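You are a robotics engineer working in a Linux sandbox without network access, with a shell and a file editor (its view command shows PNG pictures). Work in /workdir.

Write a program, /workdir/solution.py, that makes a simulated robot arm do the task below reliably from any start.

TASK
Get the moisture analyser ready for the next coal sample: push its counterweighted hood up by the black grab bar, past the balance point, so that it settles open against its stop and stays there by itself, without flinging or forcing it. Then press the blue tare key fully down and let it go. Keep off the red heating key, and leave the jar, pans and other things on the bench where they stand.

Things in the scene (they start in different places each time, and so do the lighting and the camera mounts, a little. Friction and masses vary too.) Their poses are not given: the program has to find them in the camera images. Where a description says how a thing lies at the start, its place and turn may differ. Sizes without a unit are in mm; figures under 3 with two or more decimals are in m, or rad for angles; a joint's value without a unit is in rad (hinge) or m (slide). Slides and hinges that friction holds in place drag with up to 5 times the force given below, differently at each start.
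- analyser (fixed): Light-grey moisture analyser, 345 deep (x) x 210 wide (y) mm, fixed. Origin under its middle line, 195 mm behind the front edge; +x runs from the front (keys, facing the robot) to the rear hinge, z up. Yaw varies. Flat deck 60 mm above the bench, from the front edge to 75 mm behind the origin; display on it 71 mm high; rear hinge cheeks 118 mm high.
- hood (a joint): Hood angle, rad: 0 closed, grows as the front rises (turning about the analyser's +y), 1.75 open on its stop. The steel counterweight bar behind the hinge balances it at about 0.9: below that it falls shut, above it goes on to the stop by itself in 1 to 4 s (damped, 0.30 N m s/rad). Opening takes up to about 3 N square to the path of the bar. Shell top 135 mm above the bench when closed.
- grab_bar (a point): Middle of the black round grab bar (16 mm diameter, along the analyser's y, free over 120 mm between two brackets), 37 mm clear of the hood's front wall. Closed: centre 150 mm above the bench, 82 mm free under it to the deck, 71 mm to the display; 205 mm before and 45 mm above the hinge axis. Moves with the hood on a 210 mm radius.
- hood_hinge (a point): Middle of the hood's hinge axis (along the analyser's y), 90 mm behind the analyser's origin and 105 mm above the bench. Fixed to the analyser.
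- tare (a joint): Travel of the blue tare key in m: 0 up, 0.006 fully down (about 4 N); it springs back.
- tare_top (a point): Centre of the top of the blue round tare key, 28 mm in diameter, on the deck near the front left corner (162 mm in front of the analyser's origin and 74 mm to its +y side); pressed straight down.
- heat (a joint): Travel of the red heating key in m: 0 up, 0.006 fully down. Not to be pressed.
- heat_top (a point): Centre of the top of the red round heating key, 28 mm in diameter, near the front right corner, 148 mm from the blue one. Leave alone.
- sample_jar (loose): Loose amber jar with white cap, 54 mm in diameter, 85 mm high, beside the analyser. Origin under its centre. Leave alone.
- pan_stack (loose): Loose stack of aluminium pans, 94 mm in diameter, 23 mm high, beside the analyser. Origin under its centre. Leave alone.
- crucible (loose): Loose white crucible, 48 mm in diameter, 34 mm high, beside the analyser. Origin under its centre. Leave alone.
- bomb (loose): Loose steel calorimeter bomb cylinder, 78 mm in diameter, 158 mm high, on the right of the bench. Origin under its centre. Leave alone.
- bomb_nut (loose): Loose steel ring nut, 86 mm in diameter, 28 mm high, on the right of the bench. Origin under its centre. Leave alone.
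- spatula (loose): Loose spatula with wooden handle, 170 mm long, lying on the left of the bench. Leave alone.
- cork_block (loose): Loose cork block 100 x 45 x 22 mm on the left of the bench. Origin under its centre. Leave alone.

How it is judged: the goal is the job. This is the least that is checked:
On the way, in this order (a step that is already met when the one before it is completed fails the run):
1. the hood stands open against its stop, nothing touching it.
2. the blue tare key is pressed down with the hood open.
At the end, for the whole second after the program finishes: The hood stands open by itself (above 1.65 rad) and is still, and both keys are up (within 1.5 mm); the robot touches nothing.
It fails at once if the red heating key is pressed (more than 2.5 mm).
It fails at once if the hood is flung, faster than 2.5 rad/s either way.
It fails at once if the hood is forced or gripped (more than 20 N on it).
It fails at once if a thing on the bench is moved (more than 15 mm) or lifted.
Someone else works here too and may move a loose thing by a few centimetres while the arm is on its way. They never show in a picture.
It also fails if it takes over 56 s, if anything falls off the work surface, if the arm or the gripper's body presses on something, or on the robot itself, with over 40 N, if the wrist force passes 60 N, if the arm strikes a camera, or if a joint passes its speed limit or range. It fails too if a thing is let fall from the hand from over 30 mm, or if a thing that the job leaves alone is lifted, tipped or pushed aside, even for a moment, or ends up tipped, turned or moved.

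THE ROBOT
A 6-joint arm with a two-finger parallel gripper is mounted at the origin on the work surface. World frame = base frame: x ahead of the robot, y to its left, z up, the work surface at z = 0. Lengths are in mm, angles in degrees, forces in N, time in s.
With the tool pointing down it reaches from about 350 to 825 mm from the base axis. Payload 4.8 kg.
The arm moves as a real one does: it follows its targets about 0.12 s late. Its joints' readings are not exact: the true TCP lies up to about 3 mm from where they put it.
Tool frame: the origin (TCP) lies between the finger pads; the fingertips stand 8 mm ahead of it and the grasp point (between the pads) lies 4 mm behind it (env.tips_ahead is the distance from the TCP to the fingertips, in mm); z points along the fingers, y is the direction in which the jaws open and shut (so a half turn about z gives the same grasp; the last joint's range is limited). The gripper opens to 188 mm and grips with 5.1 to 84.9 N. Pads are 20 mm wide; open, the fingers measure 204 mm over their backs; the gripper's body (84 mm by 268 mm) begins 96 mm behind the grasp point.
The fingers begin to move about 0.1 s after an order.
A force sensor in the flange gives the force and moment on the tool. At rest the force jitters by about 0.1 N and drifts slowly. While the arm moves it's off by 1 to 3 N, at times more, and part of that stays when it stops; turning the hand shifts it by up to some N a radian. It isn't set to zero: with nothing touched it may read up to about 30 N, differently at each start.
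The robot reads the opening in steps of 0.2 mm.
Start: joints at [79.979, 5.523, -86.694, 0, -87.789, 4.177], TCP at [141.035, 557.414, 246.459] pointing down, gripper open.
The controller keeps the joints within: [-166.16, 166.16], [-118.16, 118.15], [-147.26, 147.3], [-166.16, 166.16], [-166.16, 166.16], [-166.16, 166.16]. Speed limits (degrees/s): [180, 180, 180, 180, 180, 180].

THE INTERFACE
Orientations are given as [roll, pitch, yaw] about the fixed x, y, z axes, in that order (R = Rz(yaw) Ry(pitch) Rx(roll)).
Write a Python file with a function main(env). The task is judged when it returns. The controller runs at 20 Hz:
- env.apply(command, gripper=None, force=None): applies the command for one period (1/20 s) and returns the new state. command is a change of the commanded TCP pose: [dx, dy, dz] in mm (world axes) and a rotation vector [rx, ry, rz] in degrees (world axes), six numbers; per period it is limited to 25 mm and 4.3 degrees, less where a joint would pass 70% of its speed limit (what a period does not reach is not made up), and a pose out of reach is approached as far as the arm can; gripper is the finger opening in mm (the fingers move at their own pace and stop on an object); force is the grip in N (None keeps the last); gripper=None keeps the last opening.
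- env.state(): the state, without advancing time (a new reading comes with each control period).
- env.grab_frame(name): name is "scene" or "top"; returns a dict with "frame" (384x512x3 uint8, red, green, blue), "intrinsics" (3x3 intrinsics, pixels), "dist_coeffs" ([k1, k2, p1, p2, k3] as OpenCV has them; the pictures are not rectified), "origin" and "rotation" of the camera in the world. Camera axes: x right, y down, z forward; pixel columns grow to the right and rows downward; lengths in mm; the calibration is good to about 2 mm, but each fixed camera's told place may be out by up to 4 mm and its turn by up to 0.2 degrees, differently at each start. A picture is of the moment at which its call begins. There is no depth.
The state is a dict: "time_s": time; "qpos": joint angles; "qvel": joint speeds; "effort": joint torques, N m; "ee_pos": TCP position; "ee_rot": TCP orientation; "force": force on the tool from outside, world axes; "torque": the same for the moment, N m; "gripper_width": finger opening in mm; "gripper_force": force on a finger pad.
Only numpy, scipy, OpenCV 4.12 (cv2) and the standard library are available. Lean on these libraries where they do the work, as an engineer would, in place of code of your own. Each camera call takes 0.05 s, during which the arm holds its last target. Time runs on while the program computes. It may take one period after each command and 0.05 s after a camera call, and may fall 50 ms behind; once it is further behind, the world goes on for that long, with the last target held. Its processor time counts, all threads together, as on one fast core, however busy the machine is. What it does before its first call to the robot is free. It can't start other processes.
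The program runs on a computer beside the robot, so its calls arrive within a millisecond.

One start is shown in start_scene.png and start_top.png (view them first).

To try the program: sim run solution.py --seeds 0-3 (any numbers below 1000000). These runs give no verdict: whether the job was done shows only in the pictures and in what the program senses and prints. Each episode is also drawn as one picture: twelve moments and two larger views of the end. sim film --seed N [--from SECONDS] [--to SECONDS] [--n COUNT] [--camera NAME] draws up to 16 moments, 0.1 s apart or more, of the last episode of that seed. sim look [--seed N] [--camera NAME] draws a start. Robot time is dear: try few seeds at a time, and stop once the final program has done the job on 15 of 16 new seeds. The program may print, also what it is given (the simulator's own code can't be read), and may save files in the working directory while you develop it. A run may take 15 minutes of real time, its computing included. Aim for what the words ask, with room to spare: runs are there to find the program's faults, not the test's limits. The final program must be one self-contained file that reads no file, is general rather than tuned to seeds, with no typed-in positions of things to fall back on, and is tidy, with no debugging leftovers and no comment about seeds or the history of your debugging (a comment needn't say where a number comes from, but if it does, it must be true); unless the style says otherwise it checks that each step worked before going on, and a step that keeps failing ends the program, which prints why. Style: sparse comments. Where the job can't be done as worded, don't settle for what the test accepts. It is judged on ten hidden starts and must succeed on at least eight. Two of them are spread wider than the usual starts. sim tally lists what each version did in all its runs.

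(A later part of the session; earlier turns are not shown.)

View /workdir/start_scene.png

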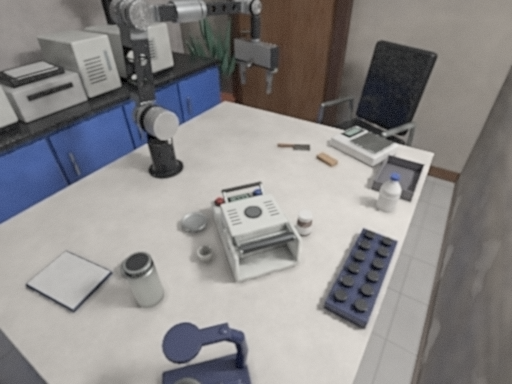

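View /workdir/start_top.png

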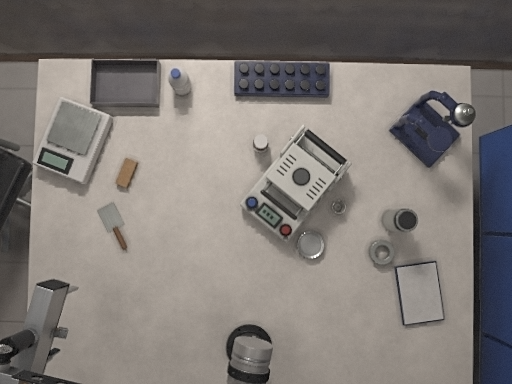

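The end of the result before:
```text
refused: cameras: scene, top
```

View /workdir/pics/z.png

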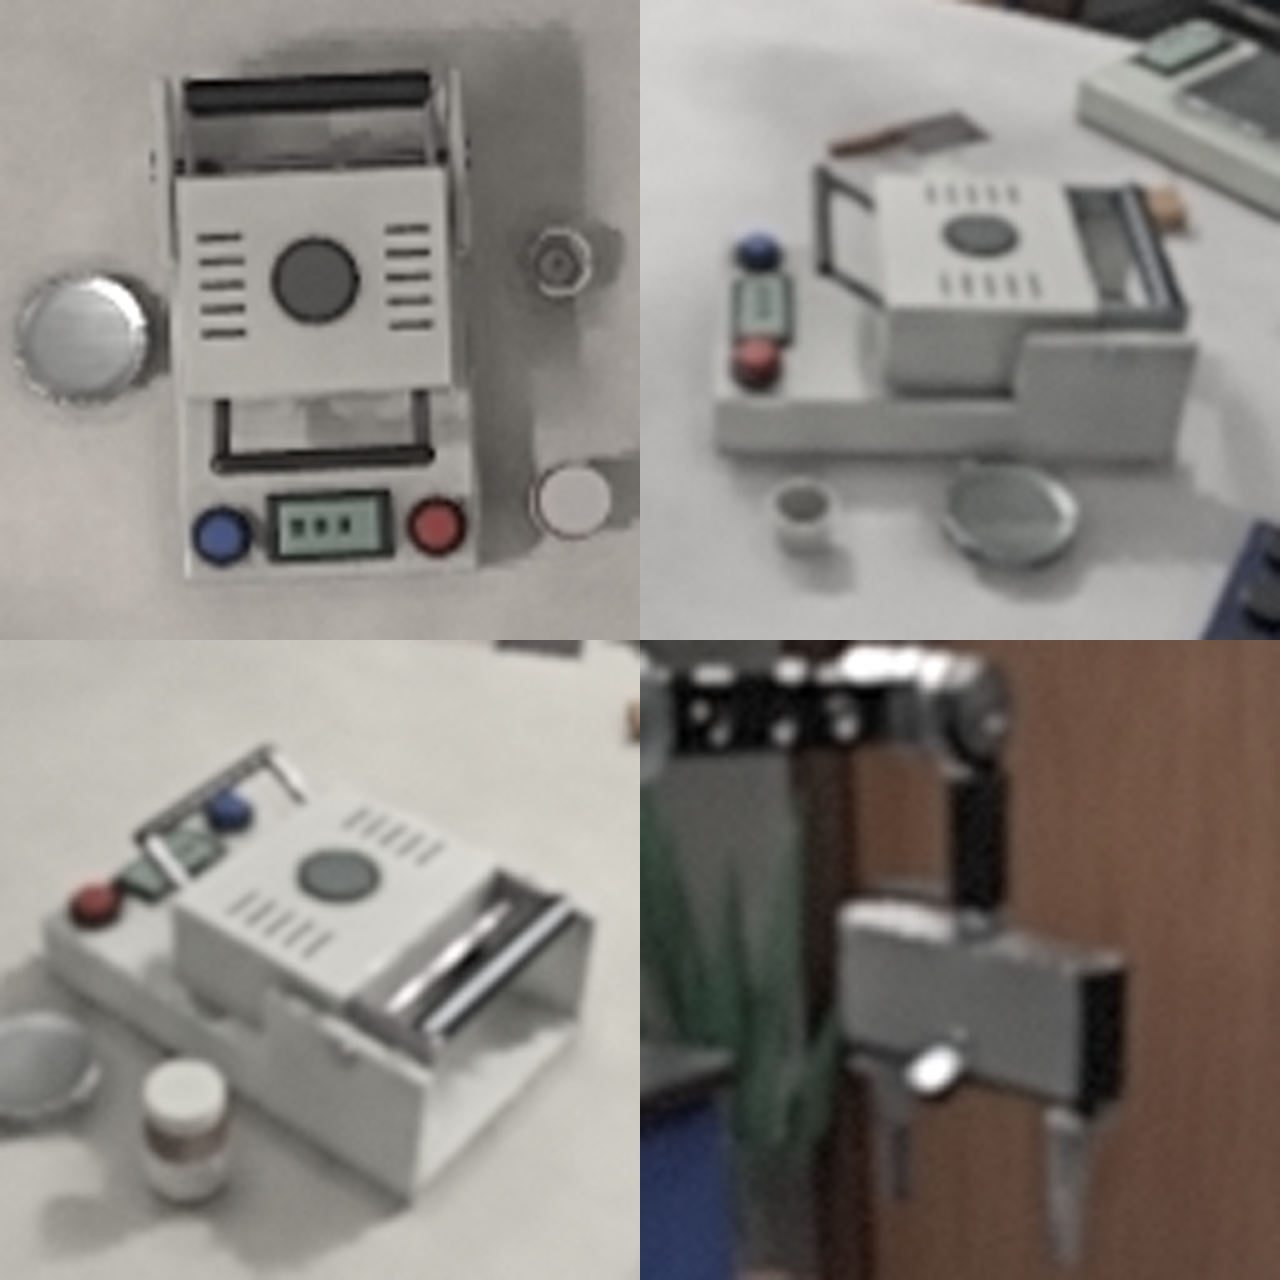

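```bash
cd /workdir; cat > probe2.py <<'E'
import numpy as np, pickle
from scipy.spatial.transform import Rotation as R
def main(env):
    L=[];F=[]
    s=env.state(); p=s['ee_pos'].copy(); r=R.from_euler('xyz',s['ee_rot'],degrees=True)
    def go(p1,r1,n):
        nonlocal p,r
        rv=(r1*r.inv()).as_rotvec(degrees=True); dp=np.array(p1)-p
        u=np.linspace(0,1,n+1); u=np.diff(3*u*u-2*u**3)
        for w in u: L.append(env.apply(np.r_[dp*w,rv*w],gripper=0))
        for _ in range(8): L.append(env.apply(np.zeros(6)))
        p=np.array(p1,float); r=r1
        print(p, L[-1]['ee_pos'].round(1), L[-1]['qpos'].round(1), L[-1]['force'].round(1), L[-1]['gripper_width'])
        F.append((L[-1],env.grab_frame('scene'),env.grab_frame('top')))
    def ori(yaw,t): return R.from_euler('z',yaw,degrees=True)*R.from_euler('y',-t,degrees=True)*R.from_euler('x',180,degrees=True)
    go([520,250,330],ori(30,20),40)
    go([560,-50,300],ori(-35,50),40)
    go([560,-250,280],ori(20,45),40)
    pickle.dump((L,F),open('data/kin.pkl','wb'))
E
sim run probe2.py --seeds 1
cat > kin.py <<'E'
import numpy as np,pickle,cv2
from scipy.spatial.transform import Rotation as R
from scipy.optimize import least_squares
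L,F=pickle.load(open('data/kin.pkl','rb'))
Q=np.radians([s['qpos'] for s in L]);P=np.array([s['ee_pos'] for s in L]);O=R.from_euler('xyz',[s['ee_rot'] for s in L],degrees=True)
import itertools
def rots(Q,sg):
    out=[];r=R.identity(len(Q))
    for i,a in enumerate('zyyzyz'):
        r=r*R.from_euler(a,Q[:,i]*sg[i]);out.append(r)
    return out
for sg in itertools.product([1,-1],repeat=6):
    rs=rots(Q,sg);d=rs[-1].inv()*O
    e=(d*d[0].inv()).magnitude().max()
    if e<.02:
        print(sg,e,d[0].as_euler('xyz',degrees=True))
        A=np.concatenate([r.as_matrix() for r in rs],2).reshape(-1,18)
        x=np.linalg.lstsq(A,P.ravel(),rcond=1e-5)[0];print(x.reshape(6,3).round(1),abs(A@x-P.ravel()).max())
cv2.imwrite('pics/z.png',cv2.resize(np.vstack([np.hstack([f[k]['frame'][...,::-1] for f in F]) for k in(1,2)]),None,fx=1.2,fy=1.2))
E
python3 kin.py
```

View /workdir/pics/z.png

```text
seed 1: ran (8.8 s)
  peaks (forces smoothed over 0.04 s; joint_speed as a share of its limit): {'wrist_N': 2.34, 'joint_speed': 0.71}
  printed:
    [520. 250. 330.] [521.1 247.6 333. ] [ 29.7 -12.4 -96.9  -0.2 -75.4  -0.2] [-3.9 -7.1 -3.8] 0.378
    [560. -50. 300.] [561.3 -51.1 303.6] [  21.9  -28.5 -127.9  -48.7  -59.    75.1] [-7.7 -2.  -5.5] 0.378
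    [ 560. -250.  280.] [ 560.  -240.9  282.1] [ -41.1  -13.2 -108.3   41.6  -63.8  -70. ] [-5.2 -7.1 -5.9] 0.378
seed 1 drawn, picture: /workdir/pics/film_9_1.png
1 run
(1, 1, -1, 1, -1, 1) 9.683797626100096e-16 [1.27222187e-14 1.27222187e-14 1.80000000e+02]
[[ -0.    3.6 243.9]
 [ -0.    3.6 386.3]
 [  0.    3.6 268.4]
 [ -0.  -26.3 268.4]
 [ -0.  -26.3 180.6]
 [ -0.   -0.  180.6]] 1.1368683772161603e-12
```

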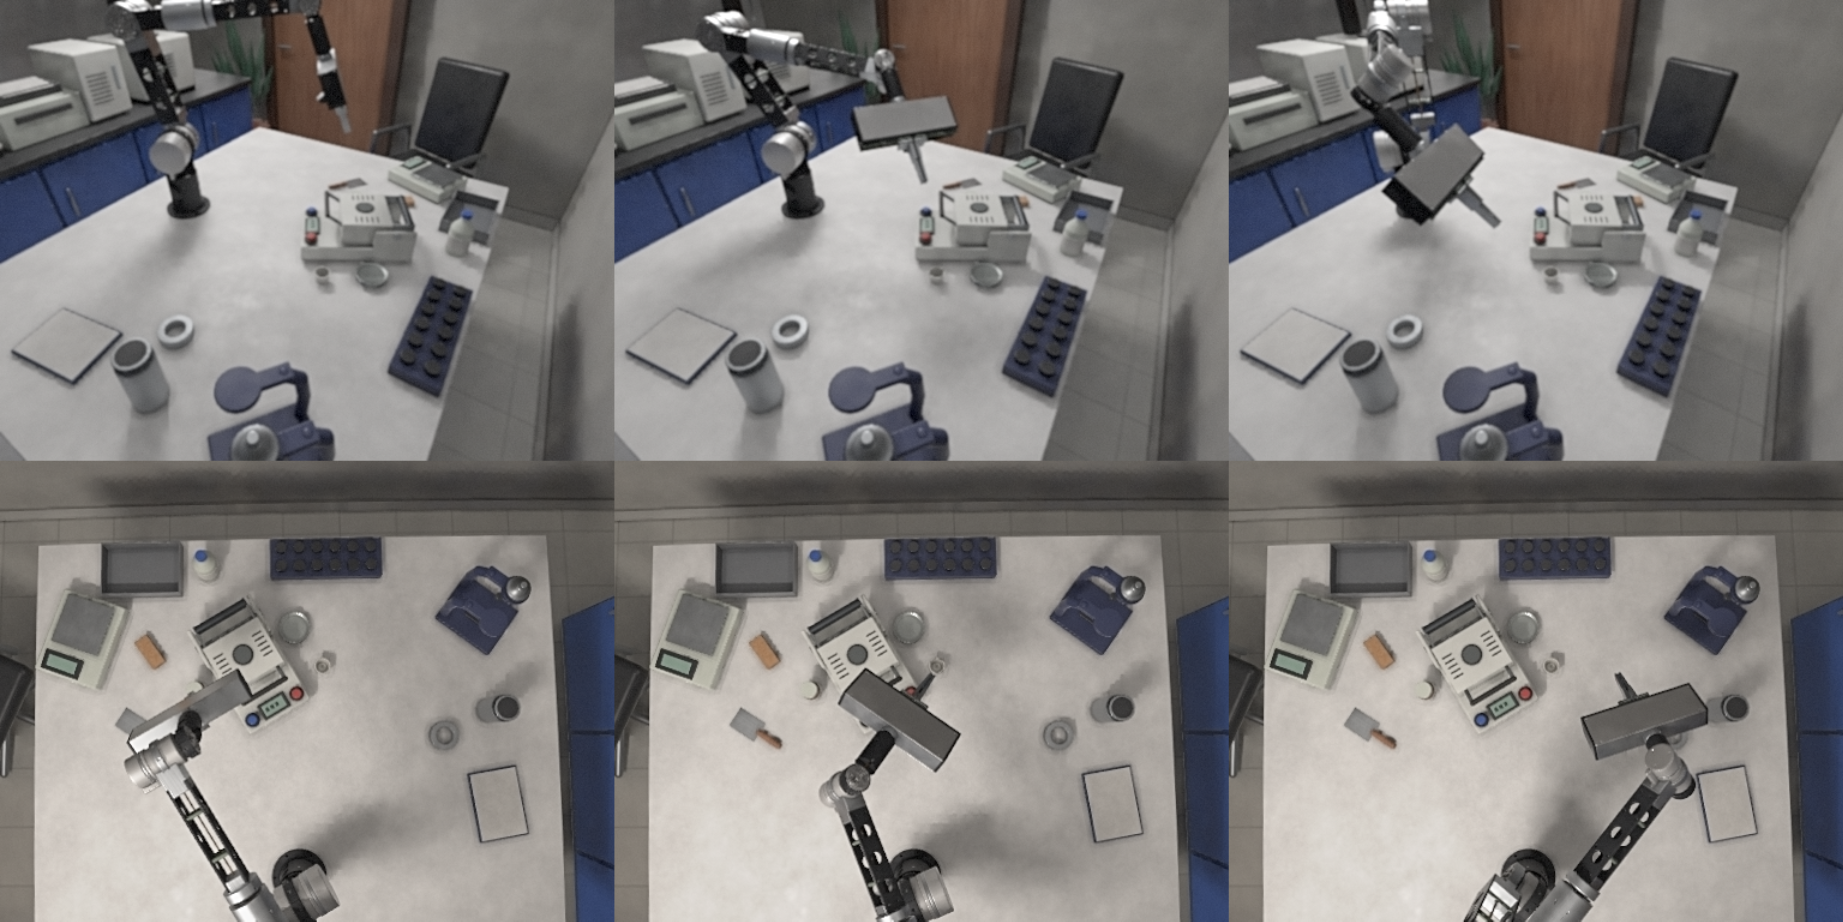

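```bash
cd /workdir; cat > per.py <<'E'
import pickle,cv2,numpy as np
from scipy.spatial.transform import Rotation as R
np.set_printoptions(precision=1,suppress=True,linewidth=200)
def rays(c,uv):
    n=cv2.undistortPoints(np.array(uv,float).reshape(-1,1,2),np.array(c['intrinsics']),np.array(c['dist_coeffs'])).reshape(-1,2)
    return R.from_euler('xyz',c['rotation'],degrees=True).apply(np.c_[n,np.ones(len(n))])
def plane(c,uv,z):
    d=rays(c,uv);o=np.array(c['origin']);return o+d*((z-o[2])/d[:,2:])
def blobs(f,ch):
    o=[i for i in range(3) if i!=ch]
    s=(f[...,ch]-f[...,o].max(2))/(f.max(2)+20)
    n,l,st,ce=cv2.connectedComponentsWithStats((s>.17).astype(np.uint8))
    out=[]
    for i in range(1,n):
        if 8<st[i,4]<200:
            y,x=np.nonzero(l==i);w=s[y,x]-.17
            out.append((np.array([x@w,y@w])/w.sum(),st[i,4],s[y,x].max()))
    return out
for i in range(8):
    D=pickle.load(open(f'data/s{i}.pkl','rb'))
    c=D['top'][0];f=np.mean([a['frame'] for a in D['top']],0)
    c2=D['scene'][0];f2=np.mean([a['frame'] for a in D['scene']],0)
    for b in blobs(f,2):
        for r in blobs(f,0):
            pb,pr=plane(c,[b[0],r[0]],74)
            d=np.linalg.norm(pb-pr)
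            if abs(d-148)<15:
                y=(pb-pr)/d;x=np.cross(y,[0,0,1]);o=(pb+pr)/2+162*x
                print(i,b[1],round(b[2],2),r[1],round(r[2],2),'d %.1f'%d,o,'yaw %.1f'%np.degrees(np.arctan2(x[1],x[0])),'bar',o-115*x,'key',pb)
                for ch,p in((2,pb),(0,pr)):
                    for q in blobs(f2,ch):
                        e=plane(c2,[q[0]],74)[0]-p
                        if np.linalg.norm(e)<30: print('     ',ch,e,q[1],round(q[2],2))
E
python3 per.py
cat > ik.py <<'E'
import numpy as np
from scipy.spatial.transform import Rotation as R
from scipy.optimize import least_squares
V=np.array([[0,3.6,243.9],[0,3.6,386.3],[0,3.6,268.4],[0,-26.3,268.4],[0,-26.3,180.6],[0,0,180.6]]);SG=(1,1,-1,1,-1,1)
def fk(q):
    r=R.identity();p=np.zeros(3)
    for i,a in enumerate('zyyzyz'):
        r=r*R.from_euler(a,q[i]*SG[i],degrees=True);p=p+r.apply(V[i])
    return p,r*R.from_euler('z',180,degrees=True)
def ori(yaw,t): return R.from_euler('z',yaw,degrees=True)*R.from_euler('y',-t,degrees=True)*R.from_euler('x',180,degrees=True)
def ik(p,r,q0=(0,-10,-120,0,-60,0)):
    def f(q):
        a,b=fk(q);return np.r_[a-p,300*(b*r.inv()).as_rotvec()]
    s=least_squares(f,q0);return s.x,s.cost
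if __name__=='__main__':
  np.set_printoptions(precision=0,suppress=True,linewidth=200)
  for x in(400,450,500):
    for yaw in(-55,0,55):
        for t in(25,30,35,40,45):
            p=np.array([x,0,125.]);r=ori(yaw,t);q,c=ik(p,r)
            print(x,yaw,t,q,round(c),round(np.linalg.norm(p-361*r.apply([0,0,1])-[0,0,244])))
E
python3 ik.py
```

```text
0 74 0.3 105 0.45 d 148.2 [ 615.3 -156.4   74. ] yaw -30.3 bar [516.1 -98.4  74. ] key [512.9 -10.7  74. ]
      0 [-9.7  1.   0. ] 26 0.23
1 70 0.3 102 0.46 d 149.3 [638.3 147.9  74. ] yaw 29.8 bar [538.5  90.8  74. ] key [460.6 132.2  74. ]
      2 [ 10.6 -16.8   0. ] 16 0.23
      0 [ 7.7 -9.4  0. ] 56 0.35
2 76 0.31 101 0.44 d 148.8 [ 576.2 -173.3   74. ] yaw -48.3 bar [499.8 -87.4  74. ] key [524.1  -2.8  74. ]
      0 [-8.5 -1.3  0. ] 15 0.27
3 63 0.28 99 0.42 d 147.9 [605.3 -59.9  74. ] yaw -8.2 bar [491.5 -43.5  74. ] key [455.5  36.3  74. ]
      2 [ 1.3 -2.4  0. ] 22 0.25
      0 [ 2.4 -0.1  0. ] 59 0.36
4 65 0.29 100 0.46 d 147.2 [661.7 -35.   74. ] yaw -35.1 bar [567.6  31.2  74. ] key [571.5 118.4  74. ]
      0 [-7.3 -0.6  0. ] 41 0.3
5 73 0.3 102 0.46 d 147.9 [598.8  52.3  74. ] yaw 1.6 bar [483.9  49.1  74. ] key [434.8 121.8  74. ]
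      0 [ 1.9 -8.6 -0. ] 42 0.34
6 21 0.22 92 0.38 d 148.5 [592.8 -62.1  74. ] yaw -10.7 bar [479.8 -40.8  74. ] key [447.4  40.9  74. ]
      0 [2.3 3.5 0. ] 43 0.28
7 78 0.31 99 0.45 d 148.2 [619.2 134.7  74. ] yaw -28.6 bar [518.3 189.7  74. ] key [512.4 277.3  74. ]
      0 [-2.5  4.7  0. ] 28 0.27
400 -55 25 [  28.  -29. -135.  -26.  -72.   91.] 0 396
400 -55 30 [  32.  -29. -138.  -32.  -73.   97.] 0 384
400 -55 35 [  37.  -29. -140.  -37.  -74.  104.] 0 373
400 -55 40 [  40.  -28. -141.  -41.  -75.  110.] 0 364
400 -55 45 [  44.  -26. -143.  -46.  -77.  116.] 0 356
400 0 25 [  10.  -49. -144.   -5.  -60.   11.] 0 323
400 0 30 [  11.  -56. -149.   -6.  -58.   13.] 0 293
400 0 35 [  12.  -64. -154.   -8.  -56.   15.] 0 262
400 0 40 [  14.  -74. -160.  -11.  -56.   17.] 0 230
400 0 45 [  16.  -87. -166.  -13.  -58.   19.] 0 199
400 55 25 [ -16.  -29. -131.   25.  -71.  -77.] 0 396
400 55 30 [ -21.  -29. -132.   31.  -72.  -84.] 0 384
400 55 35 [ -26.  -29. -133.   36.  -73.  -91.] 0 373
400 55 40 [ -30.  -28. -134.   42.  -75.  -97.] 0 364
400 55 45 [ -35.  -26. -135.   47.  -77. -104.] 0 356
450 -55 25 [  24.  -20. -129.  -27.  -68.   89.] 0 436
450 -55 30 [  28.  -21. -132.  -32.  -68.   95.] 0 424
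450 -55 35 [  32.  -20. -134.  -38.  -69.  102.] 0 412
450 -55 40 [  35.  -19. -136.  -43.  -70.  108.] 0 402
450 -55 45 [  38.  -18. -137.  -48.  -72.  114.] 0 393
450 0 25 [   8.  -37. -138.   -4.  -54.   10.] 0 363
450 0 30 [   9.  -43. -143.   -6.  -50.   11.] 0 332
450 0 35 [  10.  -49. -148.   -8.  -47.   13.] 0 300
450 0 40 [  11.  -56. -153.  -10.  -44.   16.] 0 269
450 0 45 [  12.  -63. -159.  -13.  -41.   18.] 0 238
450 55 25 [ -14.  -20. -124.   25.  -68.  -76.] 0 436
450 55 30 [ -18.  -21. -126.   31.  -68.  -83.] 0 424
450 55 35 [ -22.  -20. -127.   37.  -69.  -90.] 0 412
450 55 40 [ -27.  -19. -128.   42.  -70.  -96.] 0 402
450 55 45 [ -31.  -18. -129.   48.  -72. -103.] 0 393
500 -55 25 [  22.  -12. -123.  -27.  -66.   87.] 0 479
500 -55 30 [  25.  -12. -125.  -33.  -65.   94.] 0 465
500 -55 35 [  28.  -12. -128.  -39.  -66.  100.] 0 453
500 -55 40 [  31.  -12. -130.  -44.  -66.  106.] 0 442
500 -55 45 [  34.  -10. -132.  -50.  -68.  112.] 0 433
500 0 25 [   7.  -27. -132.   -4.  -50.    9.] 0 405
500 0 30 [   7.  -32. -137.   -5.  -45.   10.] 0 374
500 0 35 [   8.  -37. -142.   -7.  -40.   12.] 0 342
500 0 40 [   9.  -41. -147.  -10.  -36.   15.] 0 311
500 0 45 [  10.  -46. -152.  -13.  -31.   18.] 0 280
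500 55 25 [ -12.  -12. -118.   25.  -66.  -76.] 0 479
500 55 30 [ -16.  -12. -120.   31.  -66.  -82.] 0 465
500 55 35 [ -20.  -12. -121.   37.  -66.  -89.] 0 453
500 55 40 [ -24.  -12. -122.   43.  -67.  -95.] 0 442
500 55 45 [ -27.  -10. -123.   49.  -69. -101.] 0 433
```

```bash
cd /workdir; cat > solution.py <<'E'
"""Open the moisture analyser's hood by its grab bar, then press the tare key."""
import cv2
import numpy as np
from scipy.ndimage import maximum_filter
from scipy.spatial.transform import Rotation

DT = 0.05
UP = np.array([0.0, 0.0, 1.0])

# Analyser frame, mm and rad.
KEY_X, KEY_Y, KEY_Z = -162.0, 74.0, 74.0
HINGE = np.array([90.0, 0.0, 105.0])
BAR_FROM_HINGE = np.array([-205.0, 0.0, 45.0])
BAR_RADIUS = 8.0
HOOD_RELEASE, HOOD_STOP = 1.25, 1.75

# Robot, mm.
SHOULDER = np.array([0.0, 0.0, 244.0])
WRIST_TO_TCP = 361.0
MIN_WRIST_REACH = 345.0
PAD_HALF_WIDTH = 10.0
TRAVEL_Z = 260.0


class StepFailed(Exception):
    pass


class Picture:
    def __init__(self, env, name, count=3):
        shots = [env.grab_frame(name) for _ in range(count)]
        self.image = np.mean([s["frame"] for s in shots], axis=0).astype(np.float32)
        self.intrinsics = np.array(shots[0]["intrinsics"], float)
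        self.distortion = np.array(shots[0]["dist_coeffs"], float)
        self.origin = np.array(shots[0]["origin"], float)
        self.rotation = Rotation.from_euler("xyz", shots[0]["rotation"], degrees=True)

    def on_plane(self, pixels, z):
        flat = cv2.undistortPoints(np.array(pixels, float).reshape(-1, 1, 2),
                                   self.intrinsics, self.distortion).reshape(-1, 2)
        rays = self.rotation.apply(np.c_[flat, np.ones(len(flat))])
        return self.origin + rays * (z - self.origin[2]) / rays[:, 2:]

    def colours_at(self, points):
        local = self.rotation.inv().apply(points.reshape(-1, 3) - self.origin)
        pixels = cv2.projectPoints(local, np.zeros(3), np.zeros(3), self.intrinsics, self.distortion)[0]
        colours = cv2.remap(self.image, pixels.astype(np.float32), None, cv2.INTER_LINEAR)
        return colours.reshape(points.shape)


class Analyser:
    def __init__(self, blue, red):
        side = blue - red
        self.yaw = np.arctan2(-side[0], side[1])
        self.rotation = Rotation.from_euler("z", self.yaw)
        self.origin = (blue + red) / 2 - self.rotation.apply([KEY_X, 0, KEY_Z])

    def point(self, local):
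        return self.origin + self.rotation.apply(local)

    def on_hood(self, from_hinge, angle):
        return self.point(HINGE + Rotation.from_euler("y", angle).apply(from_hinge))

    def tool(self, tilt):
        """Fingers tilted from straight down towards the rear, jaws along the bar."""
        return self.rotation * Rotation.from_euler("xy", [np.pi, -tilt])


def colour_spots(picture, channel):
    """Key-sized spots in which one colour channel leads, as (strength, place at key height)."""
    image = picture.image / np.median(picture.image, axis=(0, 1))
    lead = (image[..., channel] - np.delete(image, channel, 2).max(2)) / (image.max(2) + 0.15)
    lead = np.maximum(lead, 0)
    spot = cv2.GaussianBlur(lead, (0, 0), 2.0) - cv2.GaussianBlur(lead, (0, 0), 6.0)
    peaks = (spot == maximum_filter(spot, 9)) & (spot > 0.05)
    spots = []
    for row, col in zip(*np.nonzero(peaks)):
        patch = cv2.getRectSubPix(lead, (15, 15), (float(col), float(row)))
        m = cv2.moments(np.maximum(patch - 0.4 * patch.max(), 0))
        pixel = [col - 7 + m["m10"] / m["m00"], row - 7 + m["m01"] / m["m00"]]
        spots.append((spot[row, col], picture.on_plane(pixel, KEY_Z)[0]))
    return spots


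def find_analyser(env):
    for _ in range(3):
        top = Picture(env, "top")
        reds, blues = colour_spots(top, 0), colour_spots(top, 2)
        pairs = [(b * r, blue, red) for b, blue in blues for r, red in reds
                 if abs(np.linalg.norm(blue - red) - 2 * KEY_Y) < 7]
        for _, blue, red in sorted(pairs, key=lambda pair: -pair[0]):
            return Analyser(blue, red)
    raise StepFailed("the analyser's keys were not found in the top picture")


class Arm:
    def __init__(self, env):
        self.env = env
        self.rest(0.1)

    def step(self, position, rotation):
        turn = (rotation * self.rotation.inv()).as_rotvec(degrees=True)
        self.state = self.env.apply(np.r_[position - self.position, turn], gripper=0, force=20)
        self.position, self.rotation = position, rotation
        return self.state

    def rest(self, seconds=0.35):
        """Hold still, then take the measured pose as the start of the next move."""
        for _ in range(round(seconds / DT)):
            self.state = self.env.apply(np.zeros(6))
        self.position = np.array(self.state["ee_pos"])
        self.rotation = Rotation.from_euler("xyz", self.state["ee_rot"], degrees=True)

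    @property
    def force(self):
        return np.array(self.state["force"])

    def follow(self, path, seconds, max_force=None):
        """Run path(0..1) with eased ends; return how far it got before max_force was felt."""
        bias = self.force
        for t in np.linspace(0, 1, int(np.ceil(seconds / DT)) + 1)[1:]:
            u = t * t * (3 - 2 * t)
            self.step(*path(u))
            if max_force and np.linalg.norm(self.force - bias) > max_force:
                return min(u, 0.999)
        return 1.0

    def line(self, position, rotation, speed, max_force=None):
        p0, r0 = self.position, self.rotation
        turn = (rotation * r0.inv()).as_rotvec()
        seconds = max(np.linalg.norm(position - p0) / speed, np.degrees(np.linalg.norm(turn)) / 35, 0.25)
        path = lambda u: (p0 + u * (position - p0), Rotation.from_rotvec(u * turn) * r0)
        return self.follow(path, seconds, max_force) == 1.0

    def go(self, position, rotation, speed=180.0, max_force=15.0):
        for _ in range(3):
            if not self.line(position, rotation, speed, max_force):
                raise StepFailed("the hand met an obstacle")
            self.rest()
            if (np.linalg.norm(position - self.position) < 1.5
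                    and (rotation * self.rotation.inv()).magnitude() < 0.02):
                return
        raise StepFailed(f"the arm could not reach {np.round(position)}")


def push_pose(analyser, angle, tilt, overlap, gap, tips_ahead):
    """Pose with the side of the shut fingers `gap` under the bar and their tips `overlap` past it."""
    rotation = analyser.tool(tilt)
    offset = [-(BAR_RADIUS + PAD_HALF_WIDTH + gap), 0, overlap - tips_ahead]
    return analyser.on_hood(BAR_FROM_HINGE, angle) + rotation.apply(offset), rotation


def open_hood(env, arm, analyser):
    def pose(angle, tilt, overlap, gap):
        return push_pose(analyser, angle, tilt, overlap, gap, env.tips_ahead)

    def reachable(position, rotation):
        wrist = position - WRIST_TO_TCP * rotation.apply(UP)
        return np.linalg.norm(wrist - SHOULDER) > MIN_WRIST_REACH

    tilts = [t for t in np.radians(np.arange(42, 17, -1)) if reachable(*pose(0, t, 38, 16))]
    if not tilts:
        raise StepFailed("the grab bar is too near the robot to get under it")
    tilt, end_tilt = tilts[0], np.radians(35)
    print('tilt', np.degrees(tilt))

    def lift(u):
        # The fingers draw back as they rise, so friction helps the bar up instead of wedging it.
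        overlap = np.interp(u, [0, 0.45, 1], [38, 25, 22])
        return pose(u * HOOD_RELEASE, tilt + u * (end_tilt - tilt), overlap, 0)

    position, rotation = pose(0, tilt, -30, 16)
    arm.go(np.r_[position[:2], TRAVEL_Z], rotation)
    arm.go(position, rotation, 100)
    arm.go(*pose(0, tilt, 38, 16), 50, 6)
    arm.line(*lift(0), 15, 10)
    reached = arm.follow(lift, 6.0, 12)
    print('reached', reached)
    arm.rest(0.5)
    arm.line(*pose(HOOD_RELEASE, end_tilt, -40, 10), 60)


def main(env):
    analyser = find_analyser(env)
    arm = Arm(env)
    open_hood(env, arm, analyser)
E
cat > mk.py <<'E'
import sys
src=open('solution.py').read()
src+='''
import pickle
class Rec:
    def __init__(s,env): s.e=env; s.L=[]; s.F=[]; s.tips_ahead=env.tips_ahead
    def apply(s,*a,**k):
        r=s.e.apply(*a,**k); s.L.append(r); return r
    def state(s): return s.e.state()
    def grab_frame(s,n):
        f=s.e.grab_frame(n); s.F.append((n,s.e.state()['time_s'],f)); return f
_main=main
def extra(env): pass
'''+(open(sys.argv[1]).read() if len(sys.argv)>1 else '')+'''
def main(env):
    r=Rec(env)
    try:
        _main(r); extra(r)
    finally:
        tag=int(r.F[0][2]['frame'].sum())%100000; print('tag',tag)
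        pickle.dump((r.L,r.F),open('data/r%d.pkl'%tag,'wb'))
'''
open('dbg.py','w').write(src)
E
cat > x1.py <<'E'
def _main(env):
    a=find_analyser(env); Picture(env,'scene'); arm=Arm(env); open_hood(env,arm,a)
    key=a.point([KEY_X,KEY_Y,KEY_Z]); r=a.tool(0)
    arm.go(key+UP*190,r); Picture(env,'top');Picture(env,'scene')
    arm.go(key+UP*60,r); Picture(env,'top');Picture(env,'scene')
    for off in([0,0,0],[-12,0,0],[12,0,0],[0,12,0]):
        p=key+a.rotation.apply(off)+UP*18
        arm.go(p,r,60); b=arm.force; out=[]
        for i in range(70):
            s=arm.step(arm.position-UP*.4,r); f=(arm.force-b)[2]; out.append((round(s['ee_pos'][2]-8,1),round(f,1)))
            if f>9: break
        arm.rest(.25); print(off,' '.join('%.1f:%.1f'%o for o in out),'|',arm.position[2]-8,(arm.force-b).round(1))
        arm.line(p,r,60)
E
python3 mk.py x1.py; sim run dbg.py --seeds 3
```

```text
seed 3: stopped at 25.16 s: the program stopped with an error, or used up its computing time (25.16 s, 0.06 s of it while the program computed)
  peaks (forces smoothed over 0.04 s; joint_speed as a share of its limit): {'wrist_N': 12.06, 'joint_speed': 0.23}
  printed:
    Traceback (most recent call last):
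      File "/workdir/dbg.py", line 215, in main
        _main(r); extra(r)
        ~~~~~^^^
      File "/workdir/dbg.py", line 205, in _main
        arm.go(p,r,60); b=arm.force; out=[]
        ~~~~~~^^^^^^^^
      File "/workdir/dbg.py", line 143, in go
        raise StepFailed(f"the arm could not reach {np.round(position)}")
    program.StepFailed: the arm could not reach [444.  38.  92.]
    tilt 29.999999999999996
    reached 1.0
    [0, 0, 0] 83.3:0.4 83.1:0.8 82.8:1.1 82.5:1.0 82.2:1.4 82.0:1.1 81.7:1.5 81.5:1.4 81.0:1.8 80.5:2.4 80.1:2.5 79.7:2.8 79.2:3.0 78.8:3.1 78.4:3.3 78.0:3.4 77.6:3.5 77.2:3.8 77.0:5.7 77.0:7.3 77.0:8.5 76.9:9.8 | 76.85906172023459 [-0.4  0.6 12.1]
    tag 2322
seed 3 drawn, picture: /workdir/pics/film_10_3.png
1 run
```

View /workdir/pics/film_10_3.png

```bash
cd /workdir; cat > lg.py <<'E'
import pickle,sys,numpy as np,cv2
np.set_printoptions(precision=1,suppress=True,linewidth=200)
L,F=pickle.load(open(f'data/r{sys.argv[1]}.pkl','rb'))
k=int(sys.argv[2]) if len(sys.argv)>2 else 4
for s in L[::k]: print('%.2f'%s['time_s'],s['ee_pos'],s['ee_rot'],s['force']-L[0]['force'],s['qpos'][2].round(1))
E
python3 lg.py 2322 4; python3 -c "
import pickle,cv2,numpy as np
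L,F=pickle.load(open('data/r2322.pkl','rb'))
im=[cv2.resize(F[i][2]['frame'][100:290,170:360,::-1],(640,640),interpolation=cv2.INTER_CUBIC) for i in(6,9,12,15)]
cv2.imwrite('pics/z.png',np.vstack([np.hstack(im[:2]),np.hstack(im[2:])]))"
```

View /workdir/pics/z.png

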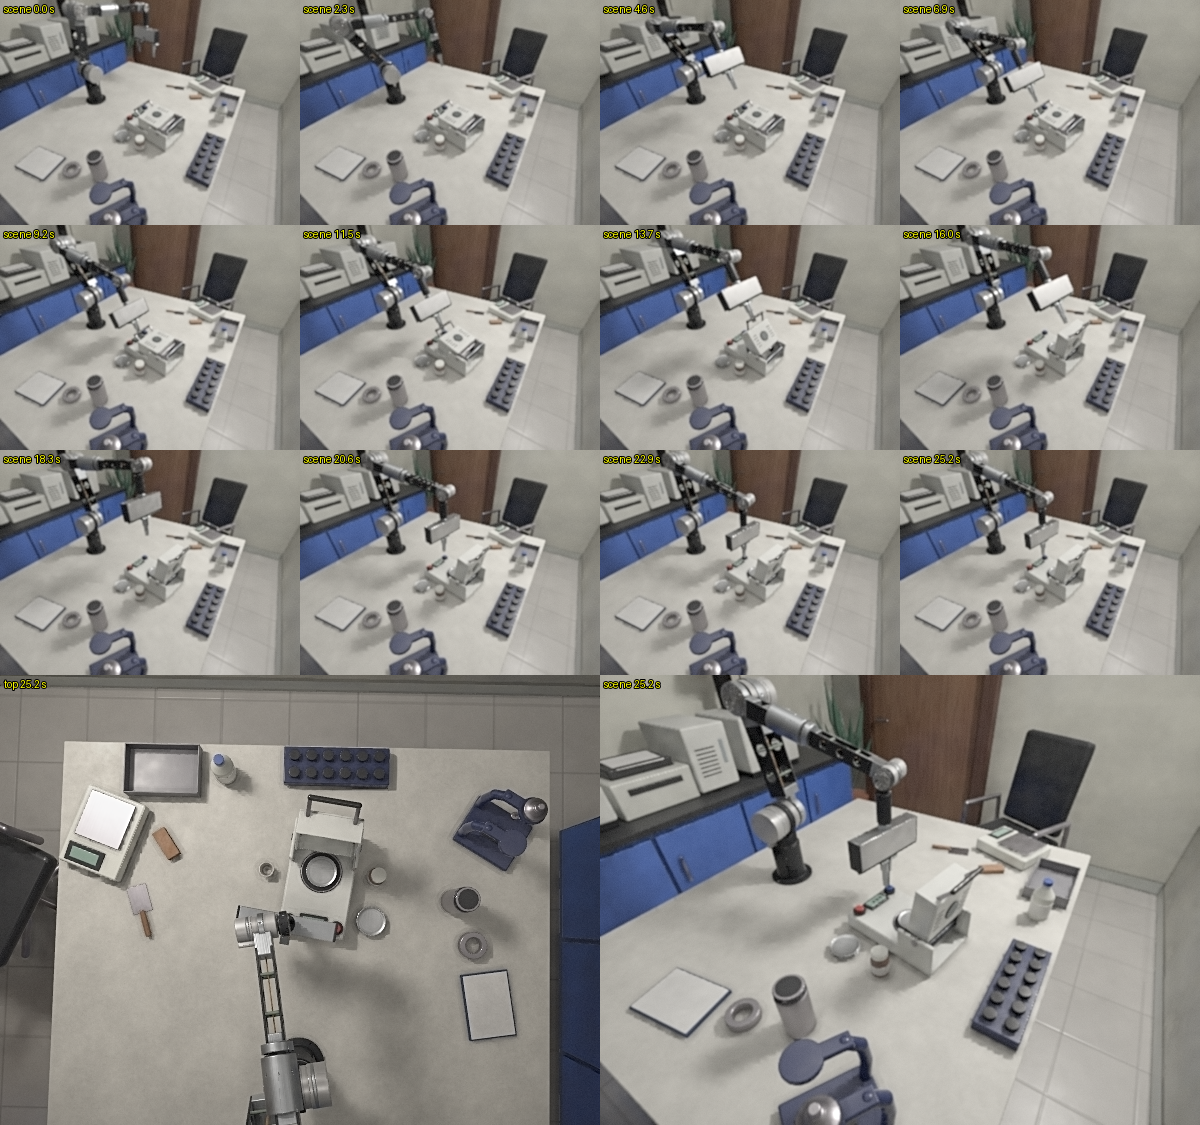

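```text
0.41 [139.8 558.9 243.4] [-179.7    0.1   75.7] [0. 0. 0.] -86.7
0.61 [139.8 558.9 243.4] [-179.7    0.1   75.7] [ 0.   0.5 -0.2] -86.7
0.81 [143.  551.8 246.6] [179.9  -0.3  74.9] [-0.2  1.  -1.4] -87.8
1.01 [151.7 535.1 247.3] [179.2  -1.   72.7] [-0.   0.7 -0.7] -90.6
1.21 [164.2 511.3 248.2] [178.4  -2.   69.5] [-0.1  0.  -0.4] -94.3
1.41 [179.5 480.8 249.3] [177.5  -3.3  65.4] [ 0.6  0.2 -1. ] -98.8
1.61 [197.  442.8 250.4] [176.4  -4.7  60.5] [-0.6 -0.5  1.3] -103.7
1.81 [217.5 402.7 251.6] [175.5  -6.7  55.1] [ 0.7 -0.6 -0.8] -108.7
2.01 [239.6 359.1 252.9] [174.7  -9.   49.2] [-0.2  0.6 -0.3] -113.5
2.21 [262.9 313.3 254.2] [174.1 -11.5  43. ] [ 0.3 -0.6 -0.1] -118.0
2.41 [286.7 266.3 255.4] [173.8 -14.1  36.5] [-0.  -1.2  1.8] -121.9
2.61 [310.2 219.8 256.5] [173.9 -16.8  30.1] [ 0.4 -0.8 -1. ] -125.0
2.81 [333.8 173.6 257.7] [174.2 -19.3  23.5] [ 0.6 -1.  -0.4] -127.4
3.01 [356.7 128.9 260.8] [174.8 -22.   17.2] [-0.9 -1.3 -0.6] -129.1
3.21 [378.2  86.7 262.2] [175.4 -24.2  11.2] [-0.3 -2.1  0.1] -130.0
3.41 [396.9  49.5 263.6] [176.4 -26.2   5.6] [ 0.  -1.4 -0.1] -130.3
3.61 [412.7  16.4 265.1] [177.4 -27.8   0.6] [-0.3 -1.4  0.5] -130.3
3.81 [424.4 -11.5 262.4] [178.3 -28.7  -3.7] [ 0.7 -0.3 -0.1] -130.3
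4.01 [435.  -28.9 262.9] [179.  -29.6  -6.5] [ 0.2 -2.4  0.6] -129.9
4.21 [442.4 -37.  262.8] [179.5 -30.   -7.9] [ 0.4 -1.7  0.4] -129.5
4.41 [444.3 -38.  260.7] [179.6 -29.8  -8.1] [-0.2 -1.8 -0.7] -129.4
4.61 [444.7 -37.9 261.4] [179.6 -29.9  -8.1] [-0.4 -2.   0.6] -129.3
4.81 [445.3 -36.7 263.3] [179.9 -30.2  -8.2] [-0.1 -1.6  0.1] -129.3
5.01 [444.8 -36.2 263.6] [-179.9  -30.3   -8.2] [-0.1 -2.1 -0.1] -129.5
5.21 [444.2 -36.5 262.4] [-179.9  -30.3   -8.3] [-0.  -2.  -0.1] -129.6
5.41 [443.7 -36.5 261. ] [-179.9  -30.2   -8.2] [ 0.3 -2.   0.3] -129.7
5.61 [443.4 -36.6 260.4] [-180.   -30.1   -8.2] [ 0.4 -1.9  0.5] -129.8
5.81 [443.4 -36.6 260.3] [-180.   -30.1   -8.2] [ 0.2 -2.   0.9] -129.8
6.01 [443.5 -36.3 252.7] [-180.   -30.    -8.2] [-0.7 -1.9  0.9] -130.5
6.21 [443.2 -35.6 228.9] [-179.9  -29.6   -8.2] [-0.6 -2.3  1. ] -133.0
6.41 [443.3 -36.1 201.3] [-180.   -29.7   -8.2] [ 1.  -1.2  0.2] -136.1
6.61 [443.5 -36.3 177.5] [-180.   -29.9   -8.2] [ 0.4 -1.7  0.7] -138.7
6.81 [443.7 -36.4 166.9] [-180.   -30.    -8.2] [-0.1 -1.7  0.1] -139.9
7.01 [443.9 -36.4 165.6] [180.  -29.9  -8.2] [-0.1 -2.1  0.4] -140.0
7.21 [444.1 -36.4 164.7] [180.  -29.9  -8.2] [ 0.  -1.8  0.8] -140.0
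7.41 [446.8 -35.6 159.7] [180.  -29.9  -8. ] [-0.2 -1.5  0.2] -140.1
7.61 [452.2 -36.4 150. ] [180.  -29.9  -8.1] [-0.6 -1.6  0.8] -140.4
7.81 [459.2 -38.2 137.7] [180.  -29.9  -8.1] [-0.5 -3.   0.8] -140.7
8.01 [466.3 -39.5 125. ] [179.9 -29.9  -8.1] [-0.1 -2.1  0.7] -141.0
8.21 [472.5 -40.4 114.3] [179.9 -29.9  -8.1] [-0.8 -2.3 -0.1] -141.1
8.41 [476.3 -41.  107.7] [180.  -29.9  -8.1] [ 0.1 -2.5  0.3] -141.1
8.61 [477.2 -41.1 106.5] [180.  -29.9  -8.1] [-0.1 -1.9 -0. ] -141.1
8.81 [477.2 -41.  106.5] [180.  -29.9  -8.1] [-0.1 -2.   0.1] -141.1
9.01 [477.  -41.3 105.4] [179.9 -29.8  -8.2] [ 0.2 -2.1  0.4] -141.1
9.21 [478.5 -42.1 105.6] [179.8 -29.7  -8.1] [-0.4 -1.9  0.4] -140.8
9.41 [483.5 -42.8 109.9] [179.8 -29.9  -8.1] [-0.4 -2.  -0.1] -140.0
9.61 [487.3 -43.  112.5] [179.9 -30.   -8.2] [-0.5 -2.1  0.1] -139.3
9.81 [490.1 -43.2 114.3] [180.  -30.   -8.2] [-0.3 -2.  -0.1] -138.9
10.01 [491.  -43.3 114.9] [180.  -30.   -8.2] [-0.3 -2.1  0. ] -138.7
10.21 [491.7 -43.2 116.1] [-180.   -30.1   -8.2] [-0.6 -2.2 -1. ] -138.6
10.41 [491.4 -43.2 117.6] [179.9 -29.9  -7.9] [-0.9 -1.7 -2.3] -138.4
10.61 [492.3 -43.3 122.5] [179.9 -30.   -8. ] [-0.6 -2.3 -2.2] -138.0
10.81 [493.8 -43.6 129.5] [180.  -30.2  -8.2] [-0.8 -1.3 -2.1] -137.4
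11.01 [495.6 -44.  137. ] [180.  -30.4  -8.2] [-0.2 -1.6 -2.1] -136.7
11.21 [497.9 -44.3 145.5] [180.  -30.5  -8.2] [-0.4 -1.7 -1.6] -135.9
11.41 [500.8 -44.7 155.2] [-180.   -30.8   -8.2] [-0.7 -1.6 -2.1] -134.9
11.61 [504.6 -45.2 166.7] [-180.   -31.1   -8.2] [-0.7 -1.7 -1.8] -133.7
11.81 [508.9 -45.8 176.5] [-180.   -31.2   -8.2] [-1.4 -1.6 -2.4] -132.5
12.01 [513.9 -46.5 186.8] [-180.   -31.4   -8.2] [-0.6 -1.8 -2.2] -131.1
12.21 [519.8 -47.4 197.7] [-180.   -31.6   -8.2] [-1.2 -1.9 -1.1] -129.5
12.41 [526.6 -48.4 208.9] [180.  -31.8  -8.2] [-0.5 -2.1 -1.4] -127.9
12.61 [534.1 -49.5 219.8] [180.  -32.   -8.2] [-0.7 -2.  -1.9] -126.2
12.81 [542.5 -50.7 230.2] [180.  -32.3  -8.2] [-0.8 -1.8 -0.7] -124.4
13.01 [551.9 -52.1 239.6] [180.  -32.6  -8.2] [-1.8 -1.6  0.2] -122.6
13.21 [561.9 -53.5 248.1] [-180.   -32.8   -8.2] [-2.1 -1.3  0.2] -120.8
13.41 [572.3 -54.9 255.7] [-180.   -33.1   -8.2] [-1.5 -2.2  0.4] -119.1
13.61 [582.6 -56.5 262.5] [180.  -33.3  -8.2] [-1.4 -1.9 -0.8] -117.3
13.81 [592.8 -58.  268.3] [180.  -33.4  -8.2] [-1.4 -2.2  0.4] -115.7
14.01 [603.3 -59.6 273.5] [180.  -33.6  -8.2] [-1.2 -1.9  0.4] -114.1
14.21 [613.9 -61.  278.2] [180.  -33.9  -8.2] [-1.  -2.1  0.3] -112.5
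14.41 [623.8 -62.4 282. ] [180.  -34.1  -8.2] [-0.3 -2.   0.1] -111.2
14.61 [632.9 -63.7 284.9] [-180.   -34.3   -8.2] [-0.5 -2.1  0.1] -109.9
14.81 [641.2 -64.9 287.2] [180.  -34.5  -8.2] [-0.1 -2.2  0.3] -108.8
15.01 [648.6 -65.9 288.9] [-180.   -34.6   -8.2] [-0.7 -2.4 -0.1] -107.8
15.21 [654.8 -66.9 290.1] [-180.   -34.8   -8.2] [-0.9 -1.8  0.5] -107.0
15.41 [659.8 -67.6 290.9] [-180.   -34.9   -8.2] [-0.2 -1.8  0.1] -106.3
15.61 [663.4 -68.1 291.4] [180.  -34.9  -8.2] [-0.5 -1.6  0.3] -105.9
15.81 [665.5 -68.4 291.8] [-180.   -35.    -8.2] [-0.  -2.   0.4] -105.6
16.01 [666.1 -68.5 291.8] [-180.   -35.    -8.2] [-0.  -1.9  0.4] -105.5
16.21 [666.1 -68.5 291.9] [-180.   -35.    -8.2] [-0.2 -2.1  0.3] -105.5
16.41 [666.1 -68.5 291.8] [-180.   -35.    -8.2] [-0.3 -2.2  0.5] -105.5
16.61 [665.3 -68.5 292.6] [-180.   -35.    -8.2] [ 0.  -1.7 -0.7] -105.5
16.81 [657.3 -69.  305.6] [-180.   -35.2   -8.4] [ 0.3 -2.1 -0.3] -105.5
17.01 [644.4 -66.3 316.8] [-179.9  -35.1   -8.3] [ 0.4 -1.8  0.5] -105.9
17.21 [632.5 -63.4 327.9] [-179.9  -35.1   -8.3] [ 0.6 -2.2  0.1] -106.2
17.41 [624.8 -61.9 335.5] [-179.9  -35.    -8.3] [-0.1 -1.9  0.1] -106.3
17.61 [618.3 -60.  333.4] [180.  -34.   -8.2] [ 0.4 -2.   0.9] -106.3
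17.81 [595.5 -48.7 324.6] [179.7 -29.7  -8.1] [ 0.4 -1.8  1.5] -105.6
18.01 [560.1 -27.7 309.5] [179.8 -22.3  -8.1] [ 0.7 -3.1  0.3] -104.3
18.21 [519.5  -3.6 291.7] [179.8 -13.8  -8.2] [ 1.6 -2.7  0.7] -103.1
18.41 [482.8  18.  275.8] [179.8  -6.1  -8.2] [-0.4 -1.6  0.3] -102.4
18.61 [459.5  32.3 265.7] [179.8  -1.2  -8.1] [ 0.9 -1.3 -0.6] -102.1
18.81 [455.3  37.2 264.1] [179.9  -0.1  -8. ] [ 0.6 -1.9 -0.5] -101.9
19.31 [455.6  37.6 264. ] [180.   -0.   -8.1] [ 0.6 -2.4 -0.5] -101.8
19.51 [458.3  37.2 253.2] [-179.9   -0.4   -8.2] [ 1.1 -2.8  0.6] -102.9
19.71 [458.5  36.6 209.8] [-179.9   -0.3   -8.3] [ 0.5 -2.4  0.1] -107.2
19.91 [458.2  36.4 161.7] [-179.9   -0.2   -8.3] [-0.7 -1.8 -0.7] -111.4
20.11 [457.2  36.  137. ] [-179.9   -0.1   -8.4] [ 0.1 -2.5 -1.6] -113.4
20.31 [456.8  35.9 134.8] [-179.9   -0.1   -8.4] [-0.3 -2.   0.1] -113.6
20.81 [456.1  35.7 133.2] [-179.9    0.    -8.4] [ 0.5 -2.   0.2] -113.7
21.01 [455.8  35.7 123.2] [-180.     0.1   -8.4] [ 0.4 -1.6  0.1] -114.5
21.21 [455.2  35.6 107. ] [-180.     0.1   -8.4] [ 0.9 -1.9 -0.4] -115.7
21.41 [454.8  35.5  94.2] [-180.     0.2   -8.4] [ 0.4 -1.9 -0.3] -116.5
21.61 [455.   36.2  91.4] [-180.     0.1   -8.3] [-0.  -2.2 -0.1] -116.7
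21.81 [455.   36.7  91.3] [-180.     0.1   -8.2] [ 0.3 -2.   0.5] -116.7
22.01 [455.   36.7  90.2] [180.    0.   -8.1] [ 0.1 -1.6  1.5] -116.9
22.21 [455.   36.7  89. ] [180.   -0.   -8.1] [ 0.2 -1.7  1.9] -117.0
22.41 [455.   36.7  87.2] [179.9  -0.   -8.1] [-0.3 -1.2  3.1] -117.1
22.61 [455.   36.7  85.6] [179.9  -0.   -8.1] [-0.  -1.7  3.6] -117.2
22.81 [455.   36.8  85. ] [179.9  -0.   -8.1] [-0.  -1.4  8.6] -117.2
23.01 [455.   36.7  84.9] [179.8   0.   -8.1] [ 0.2 -1.5 12.1] -117.2
23.21 [455.   36.8  84.9] [179.8   0.   -8.1] [-0.  -1.4 12.2] -117.2
23.41 [455.   36.8  85. ] [179.8   0.   -8.1] [ 0.3 -1.7  7.9] -117.2
23.61 [450.9  36.6  88.1] [179.9  -0.2  -8.2] [ 2.6 -2.2  2. ] -117.8
23.81 [444.7  37.2  89.1] [-180.    -0.1   -8.2] [ 1.9 -2.1  1.6] -118.5
24.01 [443.9  37.5  89.4] [-180.    -0.    -8.3] [ 2.1 -2.3  1.6] -118.5
24.21 [442.5  37.9  90.1] [-180.     0.1   -8.2] [ 1.8 -2.3  1. ] -118.5
24.41 [441.6  38.4  90.5] [180.    0.2  -8.2] [ 1.5 -2.2  0.9] -118.5
24.61 [441.7  38.4  91. ] [180.    0.2  -8.2] [ 0.4 -2.3  0.6] -118.5
24.81 [443.2  38.9  92.5] [-180.     0.1   -8.2] [ 0.3 -2.  -0.7] -118.3
25.01 [444.9  39.3  93.5] [-179.9   -0.1   -8.2] [ 0.1 -1.7 -0.3] -118.2
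```

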